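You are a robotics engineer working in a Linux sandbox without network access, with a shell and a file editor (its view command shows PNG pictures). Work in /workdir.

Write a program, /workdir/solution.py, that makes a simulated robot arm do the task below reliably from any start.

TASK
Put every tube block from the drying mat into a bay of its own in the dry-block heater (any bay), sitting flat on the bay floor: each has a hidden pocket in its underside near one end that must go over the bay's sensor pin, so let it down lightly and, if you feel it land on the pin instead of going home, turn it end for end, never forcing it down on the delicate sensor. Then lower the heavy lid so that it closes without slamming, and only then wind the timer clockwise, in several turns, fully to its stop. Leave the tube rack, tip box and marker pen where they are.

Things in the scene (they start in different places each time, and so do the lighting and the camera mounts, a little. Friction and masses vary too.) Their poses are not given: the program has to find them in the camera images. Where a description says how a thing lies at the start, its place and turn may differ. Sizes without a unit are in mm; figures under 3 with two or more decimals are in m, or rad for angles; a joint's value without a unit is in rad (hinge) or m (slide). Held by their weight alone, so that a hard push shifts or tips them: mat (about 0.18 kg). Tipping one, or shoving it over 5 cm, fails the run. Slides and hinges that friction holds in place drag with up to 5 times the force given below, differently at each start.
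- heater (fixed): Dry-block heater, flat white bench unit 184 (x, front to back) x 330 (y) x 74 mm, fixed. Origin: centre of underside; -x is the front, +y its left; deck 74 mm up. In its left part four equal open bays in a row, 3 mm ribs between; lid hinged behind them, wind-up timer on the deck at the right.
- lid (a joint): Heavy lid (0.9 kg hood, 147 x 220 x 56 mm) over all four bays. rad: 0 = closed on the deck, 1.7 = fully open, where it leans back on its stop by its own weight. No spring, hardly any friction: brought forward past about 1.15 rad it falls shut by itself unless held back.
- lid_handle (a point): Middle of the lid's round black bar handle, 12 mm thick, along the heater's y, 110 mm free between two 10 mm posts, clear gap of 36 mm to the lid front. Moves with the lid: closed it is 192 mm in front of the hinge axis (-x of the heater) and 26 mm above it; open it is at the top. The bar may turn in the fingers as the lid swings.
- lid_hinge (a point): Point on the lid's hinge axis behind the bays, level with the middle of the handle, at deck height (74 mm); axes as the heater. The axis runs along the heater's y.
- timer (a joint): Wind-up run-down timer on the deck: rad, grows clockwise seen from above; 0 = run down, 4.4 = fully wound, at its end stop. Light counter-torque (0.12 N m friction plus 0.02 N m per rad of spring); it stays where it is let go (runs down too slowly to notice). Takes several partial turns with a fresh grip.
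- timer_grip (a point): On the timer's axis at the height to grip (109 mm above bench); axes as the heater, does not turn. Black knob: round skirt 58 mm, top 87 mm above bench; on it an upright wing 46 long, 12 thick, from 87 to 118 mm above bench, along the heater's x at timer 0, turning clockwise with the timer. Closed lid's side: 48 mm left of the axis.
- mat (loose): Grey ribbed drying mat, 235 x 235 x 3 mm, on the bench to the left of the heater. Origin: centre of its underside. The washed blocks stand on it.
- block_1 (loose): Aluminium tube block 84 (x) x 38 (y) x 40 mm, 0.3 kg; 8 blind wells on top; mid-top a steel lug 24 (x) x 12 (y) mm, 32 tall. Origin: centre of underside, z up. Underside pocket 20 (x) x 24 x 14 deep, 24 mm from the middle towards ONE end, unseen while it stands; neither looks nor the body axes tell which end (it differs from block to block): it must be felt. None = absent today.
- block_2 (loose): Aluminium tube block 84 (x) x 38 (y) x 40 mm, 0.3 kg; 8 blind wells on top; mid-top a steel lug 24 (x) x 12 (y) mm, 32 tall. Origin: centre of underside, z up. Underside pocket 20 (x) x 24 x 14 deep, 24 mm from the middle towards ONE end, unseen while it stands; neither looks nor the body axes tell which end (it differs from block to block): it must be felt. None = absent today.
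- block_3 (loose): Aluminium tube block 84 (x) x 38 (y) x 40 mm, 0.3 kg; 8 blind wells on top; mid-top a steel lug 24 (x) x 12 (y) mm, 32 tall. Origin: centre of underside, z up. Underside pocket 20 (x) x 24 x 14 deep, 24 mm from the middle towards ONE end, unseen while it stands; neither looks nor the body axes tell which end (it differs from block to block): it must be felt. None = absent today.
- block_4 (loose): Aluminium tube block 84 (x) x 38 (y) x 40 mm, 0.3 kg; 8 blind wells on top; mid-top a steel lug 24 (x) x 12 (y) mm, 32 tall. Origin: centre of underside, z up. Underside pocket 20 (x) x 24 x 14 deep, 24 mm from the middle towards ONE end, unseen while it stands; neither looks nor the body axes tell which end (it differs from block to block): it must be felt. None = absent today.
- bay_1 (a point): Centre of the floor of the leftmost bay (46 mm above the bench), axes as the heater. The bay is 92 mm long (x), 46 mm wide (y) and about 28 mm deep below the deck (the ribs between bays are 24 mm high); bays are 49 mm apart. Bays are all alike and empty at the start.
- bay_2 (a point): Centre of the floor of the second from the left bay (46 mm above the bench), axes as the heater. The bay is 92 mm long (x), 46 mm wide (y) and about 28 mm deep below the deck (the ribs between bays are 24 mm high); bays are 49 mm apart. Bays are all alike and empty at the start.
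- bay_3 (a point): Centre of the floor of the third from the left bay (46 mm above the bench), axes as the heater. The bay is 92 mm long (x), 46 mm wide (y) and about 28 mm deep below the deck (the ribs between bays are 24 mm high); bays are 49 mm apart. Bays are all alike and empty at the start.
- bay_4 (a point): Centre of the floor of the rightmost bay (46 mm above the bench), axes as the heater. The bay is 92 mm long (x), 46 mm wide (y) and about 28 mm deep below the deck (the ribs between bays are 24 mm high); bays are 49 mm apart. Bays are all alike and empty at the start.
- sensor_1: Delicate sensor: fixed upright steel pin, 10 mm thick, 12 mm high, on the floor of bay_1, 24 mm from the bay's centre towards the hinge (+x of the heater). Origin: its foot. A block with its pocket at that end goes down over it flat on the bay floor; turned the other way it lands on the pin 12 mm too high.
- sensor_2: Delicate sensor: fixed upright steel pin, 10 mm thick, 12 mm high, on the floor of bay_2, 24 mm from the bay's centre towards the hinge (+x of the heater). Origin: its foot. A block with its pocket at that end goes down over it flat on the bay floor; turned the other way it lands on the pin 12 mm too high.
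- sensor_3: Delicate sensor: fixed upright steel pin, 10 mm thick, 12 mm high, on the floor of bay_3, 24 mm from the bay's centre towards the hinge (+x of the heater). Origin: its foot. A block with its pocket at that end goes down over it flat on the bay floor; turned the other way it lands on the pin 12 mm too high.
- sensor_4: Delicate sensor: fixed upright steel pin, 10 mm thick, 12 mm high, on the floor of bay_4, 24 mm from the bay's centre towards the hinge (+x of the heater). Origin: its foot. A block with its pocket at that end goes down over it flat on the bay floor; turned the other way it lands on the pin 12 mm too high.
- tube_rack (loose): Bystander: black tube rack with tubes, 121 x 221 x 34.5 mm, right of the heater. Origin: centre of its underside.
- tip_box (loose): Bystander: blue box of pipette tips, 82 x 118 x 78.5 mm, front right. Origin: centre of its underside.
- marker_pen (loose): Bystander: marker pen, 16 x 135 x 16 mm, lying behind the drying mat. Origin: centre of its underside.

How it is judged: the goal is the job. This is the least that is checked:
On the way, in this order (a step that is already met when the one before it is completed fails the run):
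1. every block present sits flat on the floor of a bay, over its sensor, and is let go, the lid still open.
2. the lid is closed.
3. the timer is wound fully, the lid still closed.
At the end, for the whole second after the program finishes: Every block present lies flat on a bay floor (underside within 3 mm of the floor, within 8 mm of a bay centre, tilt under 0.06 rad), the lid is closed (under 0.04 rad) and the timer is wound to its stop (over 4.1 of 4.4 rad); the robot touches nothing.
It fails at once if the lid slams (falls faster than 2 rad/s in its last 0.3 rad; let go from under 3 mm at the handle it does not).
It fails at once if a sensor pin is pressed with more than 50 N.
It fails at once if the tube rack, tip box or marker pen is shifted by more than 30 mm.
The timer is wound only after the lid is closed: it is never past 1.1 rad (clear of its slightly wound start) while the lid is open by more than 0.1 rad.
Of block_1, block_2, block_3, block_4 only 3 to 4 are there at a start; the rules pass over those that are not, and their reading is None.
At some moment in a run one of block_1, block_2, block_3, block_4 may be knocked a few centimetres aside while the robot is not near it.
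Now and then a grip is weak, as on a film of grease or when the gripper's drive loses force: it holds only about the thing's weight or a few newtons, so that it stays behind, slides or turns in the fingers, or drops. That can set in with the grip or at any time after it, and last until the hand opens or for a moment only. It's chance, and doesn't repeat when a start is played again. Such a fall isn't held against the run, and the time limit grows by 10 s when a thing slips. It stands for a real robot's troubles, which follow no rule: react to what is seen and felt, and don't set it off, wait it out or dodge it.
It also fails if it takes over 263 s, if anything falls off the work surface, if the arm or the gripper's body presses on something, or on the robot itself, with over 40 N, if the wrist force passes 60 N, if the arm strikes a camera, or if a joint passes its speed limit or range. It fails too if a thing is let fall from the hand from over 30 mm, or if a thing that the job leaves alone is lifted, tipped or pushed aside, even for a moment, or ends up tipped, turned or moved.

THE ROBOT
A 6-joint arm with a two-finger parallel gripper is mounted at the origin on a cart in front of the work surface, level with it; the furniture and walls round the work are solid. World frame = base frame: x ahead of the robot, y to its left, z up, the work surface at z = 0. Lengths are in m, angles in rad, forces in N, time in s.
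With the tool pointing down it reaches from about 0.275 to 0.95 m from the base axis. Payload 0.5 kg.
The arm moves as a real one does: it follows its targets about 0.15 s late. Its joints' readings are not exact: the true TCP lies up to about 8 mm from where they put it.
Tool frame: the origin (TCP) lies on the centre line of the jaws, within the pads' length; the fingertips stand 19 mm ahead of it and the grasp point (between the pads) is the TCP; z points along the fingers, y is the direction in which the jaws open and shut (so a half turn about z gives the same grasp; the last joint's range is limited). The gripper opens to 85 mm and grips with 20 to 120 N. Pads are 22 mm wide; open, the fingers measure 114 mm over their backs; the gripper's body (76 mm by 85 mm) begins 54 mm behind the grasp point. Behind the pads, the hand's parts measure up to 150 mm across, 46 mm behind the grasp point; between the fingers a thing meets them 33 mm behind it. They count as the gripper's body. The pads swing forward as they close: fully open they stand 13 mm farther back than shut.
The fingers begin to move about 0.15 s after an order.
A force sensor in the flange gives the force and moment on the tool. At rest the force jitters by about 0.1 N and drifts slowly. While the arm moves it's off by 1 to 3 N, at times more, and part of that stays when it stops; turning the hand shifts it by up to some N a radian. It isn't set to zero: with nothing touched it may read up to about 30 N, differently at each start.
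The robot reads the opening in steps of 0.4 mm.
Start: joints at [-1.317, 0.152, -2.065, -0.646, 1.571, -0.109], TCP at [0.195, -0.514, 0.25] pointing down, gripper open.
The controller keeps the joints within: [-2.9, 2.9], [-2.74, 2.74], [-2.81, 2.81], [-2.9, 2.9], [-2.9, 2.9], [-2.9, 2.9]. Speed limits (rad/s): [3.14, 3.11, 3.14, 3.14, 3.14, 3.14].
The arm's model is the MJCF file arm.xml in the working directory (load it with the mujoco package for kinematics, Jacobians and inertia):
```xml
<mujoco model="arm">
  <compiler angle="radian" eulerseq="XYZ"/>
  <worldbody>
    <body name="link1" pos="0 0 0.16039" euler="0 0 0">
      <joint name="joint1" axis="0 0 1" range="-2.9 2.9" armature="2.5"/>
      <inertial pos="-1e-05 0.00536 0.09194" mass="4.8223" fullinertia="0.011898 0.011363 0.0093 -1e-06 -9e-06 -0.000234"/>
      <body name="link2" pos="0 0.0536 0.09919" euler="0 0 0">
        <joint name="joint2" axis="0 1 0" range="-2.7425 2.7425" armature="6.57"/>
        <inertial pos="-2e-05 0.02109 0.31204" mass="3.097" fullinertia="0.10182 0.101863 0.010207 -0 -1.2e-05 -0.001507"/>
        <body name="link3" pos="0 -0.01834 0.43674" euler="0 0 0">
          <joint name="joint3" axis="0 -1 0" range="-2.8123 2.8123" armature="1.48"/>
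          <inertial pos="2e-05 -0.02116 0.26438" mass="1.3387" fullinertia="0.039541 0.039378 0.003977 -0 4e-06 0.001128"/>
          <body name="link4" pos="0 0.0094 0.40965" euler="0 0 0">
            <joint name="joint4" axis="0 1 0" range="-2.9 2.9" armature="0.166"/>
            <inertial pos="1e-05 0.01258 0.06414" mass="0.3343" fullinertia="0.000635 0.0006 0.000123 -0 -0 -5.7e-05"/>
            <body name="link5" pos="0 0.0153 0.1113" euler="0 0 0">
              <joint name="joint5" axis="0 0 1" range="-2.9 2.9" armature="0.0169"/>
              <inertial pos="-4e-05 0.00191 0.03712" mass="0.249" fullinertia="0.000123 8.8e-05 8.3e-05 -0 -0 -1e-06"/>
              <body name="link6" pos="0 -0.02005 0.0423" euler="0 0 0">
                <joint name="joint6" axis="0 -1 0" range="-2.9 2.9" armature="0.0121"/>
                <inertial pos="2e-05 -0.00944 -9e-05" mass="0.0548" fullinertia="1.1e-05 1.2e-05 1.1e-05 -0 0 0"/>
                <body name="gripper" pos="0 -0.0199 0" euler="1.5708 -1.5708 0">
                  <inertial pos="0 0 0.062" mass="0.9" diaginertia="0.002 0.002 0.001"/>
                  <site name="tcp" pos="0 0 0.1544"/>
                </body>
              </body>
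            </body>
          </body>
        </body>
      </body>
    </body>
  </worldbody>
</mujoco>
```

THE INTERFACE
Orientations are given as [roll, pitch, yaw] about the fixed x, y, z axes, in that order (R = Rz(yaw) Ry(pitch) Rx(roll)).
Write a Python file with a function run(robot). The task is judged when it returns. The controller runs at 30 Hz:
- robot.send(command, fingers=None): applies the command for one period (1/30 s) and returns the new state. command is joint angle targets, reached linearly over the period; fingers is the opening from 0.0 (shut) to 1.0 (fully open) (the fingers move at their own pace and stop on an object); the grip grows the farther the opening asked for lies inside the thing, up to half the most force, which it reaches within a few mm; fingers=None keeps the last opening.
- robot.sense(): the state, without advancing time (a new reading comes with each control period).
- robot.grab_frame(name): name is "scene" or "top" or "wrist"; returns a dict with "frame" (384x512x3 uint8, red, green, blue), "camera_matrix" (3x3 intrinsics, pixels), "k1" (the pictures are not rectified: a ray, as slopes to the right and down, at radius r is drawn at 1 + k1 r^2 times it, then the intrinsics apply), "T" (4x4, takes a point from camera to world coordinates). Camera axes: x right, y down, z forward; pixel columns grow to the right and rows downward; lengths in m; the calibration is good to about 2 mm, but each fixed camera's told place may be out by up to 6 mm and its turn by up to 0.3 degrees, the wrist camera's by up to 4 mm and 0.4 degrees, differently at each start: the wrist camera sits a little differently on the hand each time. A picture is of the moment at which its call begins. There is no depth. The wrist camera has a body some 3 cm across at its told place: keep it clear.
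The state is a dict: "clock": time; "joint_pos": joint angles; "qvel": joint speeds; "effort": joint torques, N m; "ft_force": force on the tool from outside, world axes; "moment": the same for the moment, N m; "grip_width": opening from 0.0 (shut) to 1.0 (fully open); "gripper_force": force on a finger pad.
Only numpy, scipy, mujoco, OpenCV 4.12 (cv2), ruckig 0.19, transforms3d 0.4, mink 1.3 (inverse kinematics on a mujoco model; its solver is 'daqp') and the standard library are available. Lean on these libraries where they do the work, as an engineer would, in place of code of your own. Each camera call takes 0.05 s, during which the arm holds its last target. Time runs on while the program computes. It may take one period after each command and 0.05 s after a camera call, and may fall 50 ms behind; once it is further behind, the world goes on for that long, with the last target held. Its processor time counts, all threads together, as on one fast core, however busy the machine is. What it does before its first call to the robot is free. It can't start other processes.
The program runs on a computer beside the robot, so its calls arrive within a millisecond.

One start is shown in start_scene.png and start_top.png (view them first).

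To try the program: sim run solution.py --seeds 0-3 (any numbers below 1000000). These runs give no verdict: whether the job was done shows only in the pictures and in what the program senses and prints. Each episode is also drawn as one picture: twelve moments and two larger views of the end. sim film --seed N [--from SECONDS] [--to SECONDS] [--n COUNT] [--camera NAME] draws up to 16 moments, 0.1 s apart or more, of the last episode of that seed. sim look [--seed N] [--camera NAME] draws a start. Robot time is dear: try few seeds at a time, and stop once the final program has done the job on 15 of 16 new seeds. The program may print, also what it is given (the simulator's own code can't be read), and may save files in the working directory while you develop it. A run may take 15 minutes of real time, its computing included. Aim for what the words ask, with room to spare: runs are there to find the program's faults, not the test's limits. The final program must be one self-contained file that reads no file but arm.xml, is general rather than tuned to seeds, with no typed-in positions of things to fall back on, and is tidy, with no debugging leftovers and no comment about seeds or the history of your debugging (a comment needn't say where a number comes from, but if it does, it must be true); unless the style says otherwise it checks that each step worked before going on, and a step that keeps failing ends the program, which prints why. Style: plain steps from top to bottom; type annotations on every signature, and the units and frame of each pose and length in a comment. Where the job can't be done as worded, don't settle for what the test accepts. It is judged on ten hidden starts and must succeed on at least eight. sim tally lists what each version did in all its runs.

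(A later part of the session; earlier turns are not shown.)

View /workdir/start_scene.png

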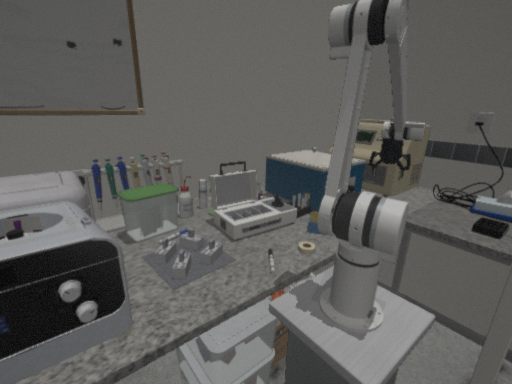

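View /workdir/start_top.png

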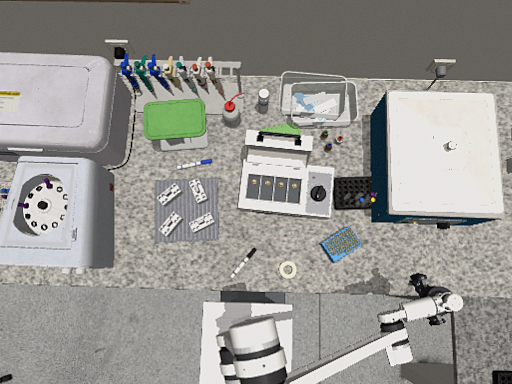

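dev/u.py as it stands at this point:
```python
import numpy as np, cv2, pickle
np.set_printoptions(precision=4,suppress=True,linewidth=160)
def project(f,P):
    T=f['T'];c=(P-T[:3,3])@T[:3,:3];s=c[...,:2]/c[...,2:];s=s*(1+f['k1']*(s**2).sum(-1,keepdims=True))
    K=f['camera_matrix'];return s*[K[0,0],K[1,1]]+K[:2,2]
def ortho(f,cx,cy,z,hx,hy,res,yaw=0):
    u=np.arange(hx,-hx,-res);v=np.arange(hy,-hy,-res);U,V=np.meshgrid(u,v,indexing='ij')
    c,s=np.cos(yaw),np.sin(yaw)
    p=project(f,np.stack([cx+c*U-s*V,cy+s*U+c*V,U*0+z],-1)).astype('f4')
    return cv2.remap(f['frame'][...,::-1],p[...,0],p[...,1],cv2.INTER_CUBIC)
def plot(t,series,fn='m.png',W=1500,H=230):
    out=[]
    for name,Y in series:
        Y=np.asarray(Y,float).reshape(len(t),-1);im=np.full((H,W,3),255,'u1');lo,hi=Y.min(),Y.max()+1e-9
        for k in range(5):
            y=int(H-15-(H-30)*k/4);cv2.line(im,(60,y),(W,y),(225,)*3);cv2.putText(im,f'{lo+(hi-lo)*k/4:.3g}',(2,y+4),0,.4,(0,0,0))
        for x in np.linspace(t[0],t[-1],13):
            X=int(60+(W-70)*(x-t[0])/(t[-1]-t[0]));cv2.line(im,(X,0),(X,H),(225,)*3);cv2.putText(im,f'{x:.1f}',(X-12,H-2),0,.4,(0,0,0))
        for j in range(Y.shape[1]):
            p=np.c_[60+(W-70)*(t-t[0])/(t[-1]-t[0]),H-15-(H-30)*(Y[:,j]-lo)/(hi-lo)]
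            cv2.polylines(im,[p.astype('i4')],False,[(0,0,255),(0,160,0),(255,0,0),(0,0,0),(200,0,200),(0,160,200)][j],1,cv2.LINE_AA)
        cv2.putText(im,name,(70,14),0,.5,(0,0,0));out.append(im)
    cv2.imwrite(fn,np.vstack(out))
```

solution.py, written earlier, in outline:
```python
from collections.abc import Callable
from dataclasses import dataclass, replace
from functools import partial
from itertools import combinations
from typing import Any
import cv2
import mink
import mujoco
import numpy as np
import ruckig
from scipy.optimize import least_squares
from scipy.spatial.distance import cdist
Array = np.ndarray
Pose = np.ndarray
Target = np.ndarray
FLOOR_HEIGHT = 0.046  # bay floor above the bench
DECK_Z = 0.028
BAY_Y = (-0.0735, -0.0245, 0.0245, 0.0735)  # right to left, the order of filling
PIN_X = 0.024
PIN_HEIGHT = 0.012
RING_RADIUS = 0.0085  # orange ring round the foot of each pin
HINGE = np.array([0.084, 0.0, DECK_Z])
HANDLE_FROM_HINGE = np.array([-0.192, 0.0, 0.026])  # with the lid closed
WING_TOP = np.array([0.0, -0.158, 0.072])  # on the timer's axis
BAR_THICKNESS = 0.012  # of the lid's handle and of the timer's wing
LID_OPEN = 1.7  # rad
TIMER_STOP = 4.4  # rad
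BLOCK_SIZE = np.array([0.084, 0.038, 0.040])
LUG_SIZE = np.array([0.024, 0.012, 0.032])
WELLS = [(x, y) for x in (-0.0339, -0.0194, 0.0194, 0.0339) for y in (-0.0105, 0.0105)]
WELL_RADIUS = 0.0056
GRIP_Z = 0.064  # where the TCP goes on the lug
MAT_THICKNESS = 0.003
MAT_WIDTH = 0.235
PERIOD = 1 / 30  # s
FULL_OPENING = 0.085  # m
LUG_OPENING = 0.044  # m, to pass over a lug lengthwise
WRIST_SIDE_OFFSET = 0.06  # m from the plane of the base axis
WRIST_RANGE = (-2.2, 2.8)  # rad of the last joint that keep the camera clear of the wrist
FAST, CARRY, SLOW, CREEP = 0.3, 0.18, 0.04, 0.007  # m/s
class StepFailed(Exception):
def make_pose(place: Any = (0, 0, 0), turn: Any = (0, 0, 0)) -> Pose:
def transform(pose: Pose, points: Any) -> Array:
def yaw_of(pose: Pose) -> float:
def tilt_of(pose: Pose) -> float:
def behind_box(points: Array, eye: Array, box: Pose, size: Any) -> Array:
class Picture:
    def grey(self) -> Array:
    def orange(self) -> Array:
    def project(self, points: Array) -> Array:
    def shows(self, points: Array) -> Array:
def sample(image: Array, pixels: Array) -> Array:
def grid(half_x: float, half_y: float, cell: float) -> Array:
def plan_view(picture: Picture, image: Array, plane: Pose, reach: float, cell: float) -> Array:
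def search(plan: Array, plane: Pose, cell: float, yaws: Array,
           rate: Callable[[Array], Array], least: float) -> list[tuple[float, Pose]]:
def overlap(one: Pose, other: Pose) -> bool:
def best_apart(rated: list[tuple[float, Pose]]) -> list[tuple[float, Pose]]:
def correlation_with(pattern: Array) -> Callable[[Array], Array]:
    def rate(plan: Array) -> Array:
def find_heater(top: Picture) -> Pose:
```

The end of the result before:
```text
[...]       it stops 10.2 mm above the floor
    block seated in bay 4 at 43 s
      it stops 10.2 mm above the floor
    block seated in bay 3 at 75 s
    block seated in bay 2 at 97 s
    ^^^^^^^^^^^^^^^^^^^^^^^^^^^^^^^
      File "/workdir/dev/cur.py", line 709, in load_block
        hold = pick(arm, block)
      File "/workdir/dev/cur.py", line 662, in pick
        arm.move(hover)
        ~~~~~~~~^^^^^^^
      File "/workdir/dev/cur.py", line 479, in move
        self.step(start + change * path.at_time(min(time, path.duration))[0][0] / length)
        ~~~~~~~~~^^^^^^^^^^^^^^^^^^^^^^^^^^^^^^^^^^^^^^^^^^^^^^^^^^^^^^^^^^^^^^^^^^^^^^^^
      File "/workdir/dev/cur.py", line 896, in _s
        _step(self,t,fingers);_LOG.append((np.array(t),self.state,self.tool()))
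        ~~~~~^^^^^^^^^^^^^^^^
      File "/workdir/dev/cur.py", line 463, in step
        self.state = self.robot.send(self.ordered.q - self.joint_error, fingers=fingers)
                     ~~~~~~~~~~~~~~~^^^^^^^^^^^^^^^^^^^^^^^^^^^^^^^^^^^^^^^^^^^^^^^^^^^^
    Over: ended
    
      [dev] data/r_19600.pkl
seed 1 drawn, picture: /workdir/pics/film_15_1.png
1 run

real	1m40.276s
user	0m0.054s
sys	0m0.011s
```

```bash
cd /workdir; sim film --seed 1 --from 100.5 --to 102.2 --n 4; cat > dev/pl.py <<'E'
import sys;sys.path.insert(0,'dev')
from u import *
L,P,F,H=pickle.load(open(f'data/r_{sys.argv[1]}.pkl','rb'));a,b=map(float,sys.argv[2:4])
L=[l for l in L if a<=l[1]['clock']<=b];t=np.array([l[1]['clock'] for l in L])
print(L[-1][0],L[-1][1]['joint_pos'],L[-1][2][:3,3])
plot(t,[('z',[(l[0][2],l[2][2,3]) for l in L]),('yaw',[l[0][3] for l in L]),('err mm',[np.clip(1e3*(l[2][:3,3]-l[0][:3]),-8,8) for l in L]),('F',[l[1]['ft_force']-L[0][1]['ft_force'] for l in L]),('M',[l[1]['moment'] for l in L]),('w mm, grip N',[(l[1]['grip_width']*85,l[1]['gripper_force']) for l in L])],sys.argv[4] if len(sys.argv)>4 else 'm.png',H=190)
E
python dev/pl.py 19600 12 103
```

View /workdir/pics/film_15_1.png

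View /workdir/m.png

```text
picture: /workdir/pics/part_0_1.png
[ 0.4258  0.4439  0.1788  0.2205 -0.      0.    ] [ 0.7082  0.3422 -1.9274 -0.7186  1.5811  0.4773] [0.4296 0.4474 0.2159]
```

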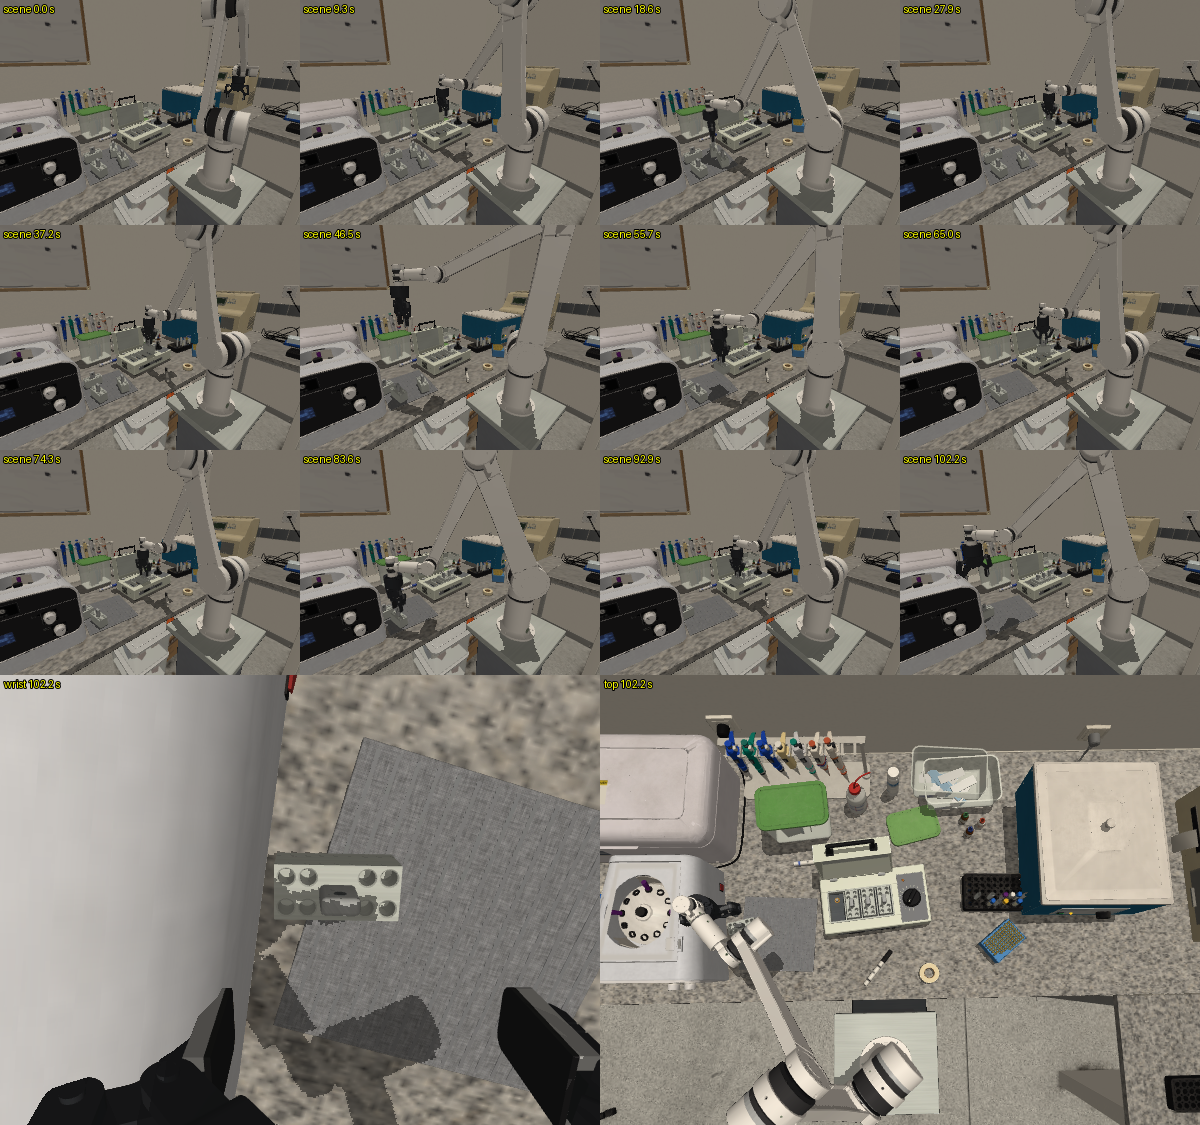

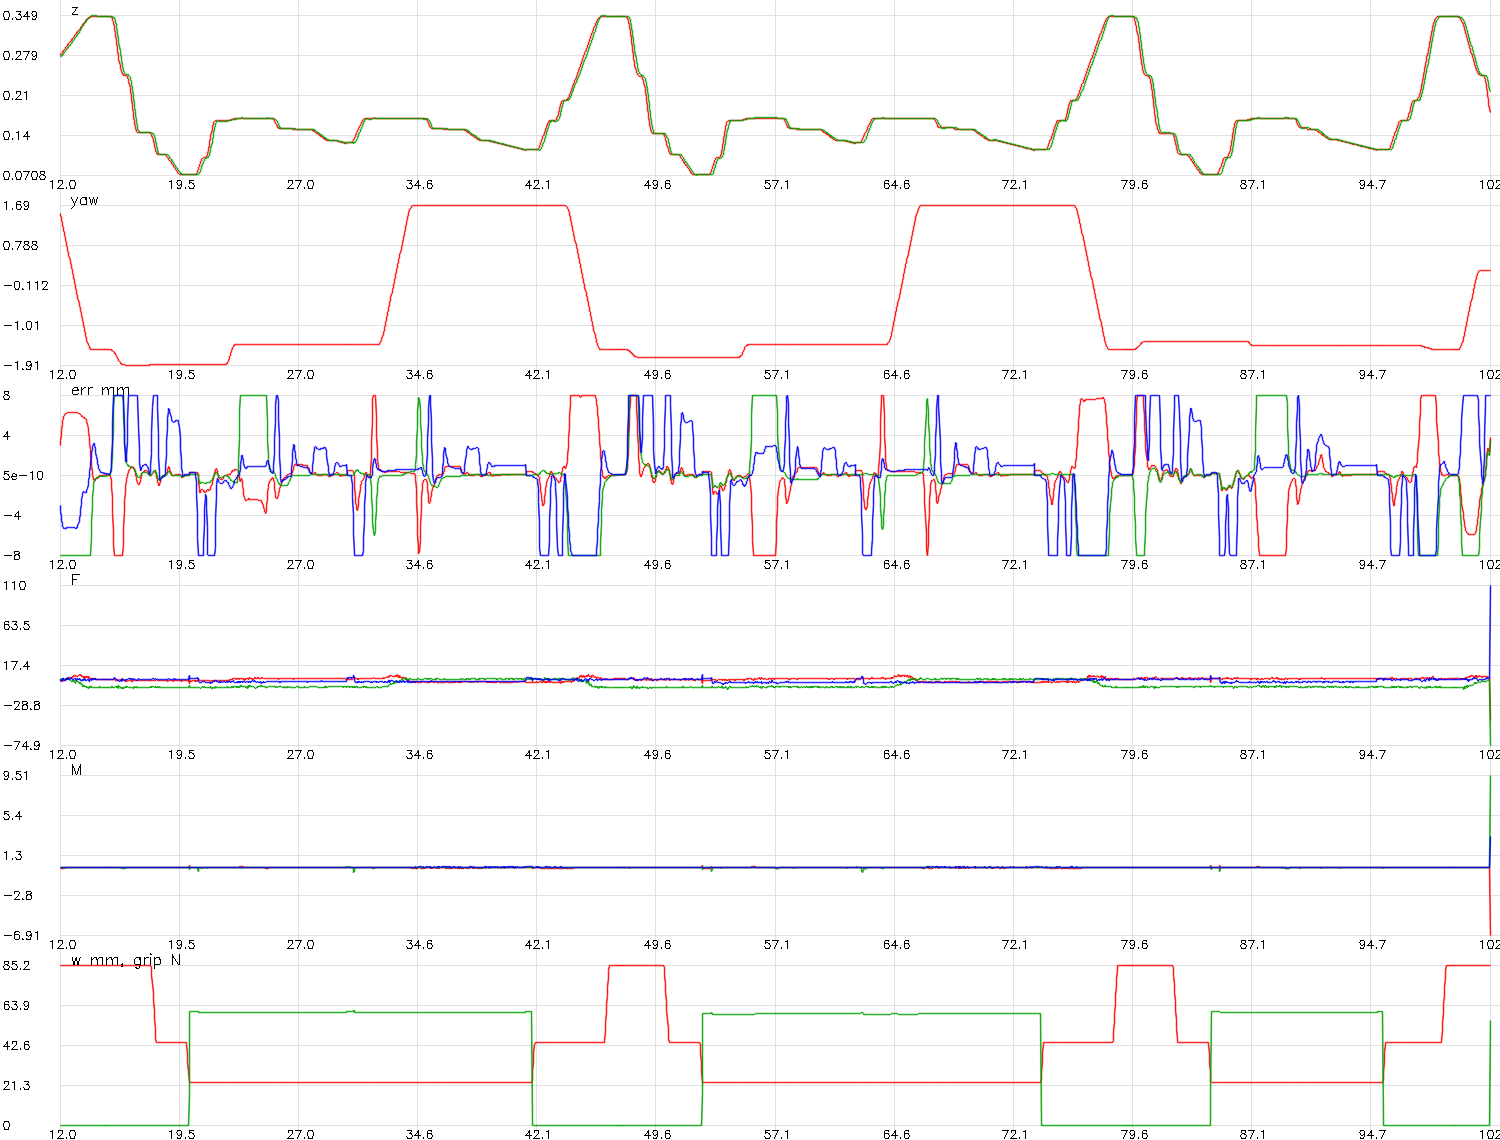

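```bash
cd /workdir; python dev/pl.py 19600 17 44; cat > dev/sh.py <<'E'
import sys;sys.path[:0]=['dev','.']
import u,pickle
from solution import *
L,P,F,H=pickle.load(open(f'data/r_{sys.argv[1]}.pkl','rb'));a,b=map(float,sys.argv[2:4]);I=[]
for i,(t,d) in enumerate(P):
    if not a<=t<=b:continue
    p=Picture(**d);im=p.rgb[...,::-1].copy();y=30
    for j,b0,(s,B) in F:
        if j==i:
            for q in p.project(transform(B,EDGE_POINTS))[::2]:
                if np.all(abs(q)<2000) and (s>.45 or y==30):cv2.circle(im,tuple(map(int,q.round())),0,(0,255,0) if s>.6 else (0,0,255))
            h=np.linalg.inv(H)@B;cv2.putText(im,f'{s:.2f} {(h[:3,3]*1e3).round(1)} y{yaw_of(h):.2f} t{tilt_of(B):.2f}',(4,y),0,.42,(0,255,255));y+=14
    cv2.putText(im,f'#{i} {t:.1f}',(4,14),0,.5,(0,255,255));I.append(im)
I=I[:12]
while len(I)%3:I.append(I[0]*0)
cv2.imwrite(sys.argv[4] if len(sys.argv)>4 else 'm2.png',np.vstack([np.hstack(I[i:i+3]) for i in range(0,len(I),3)]))
E
python dev/sh.py 19600 13 44
```

View /workdir/m.png

View /workdir/m2.png

```text
[ 0.4926  0.0013  0.202   1.6421 -0.0006 -0.0013] [-0.1285  0.1288 -2.2583 -0.8179  1.5807 -1.8093] [ 0.4939 -0.003   0.1998]
```

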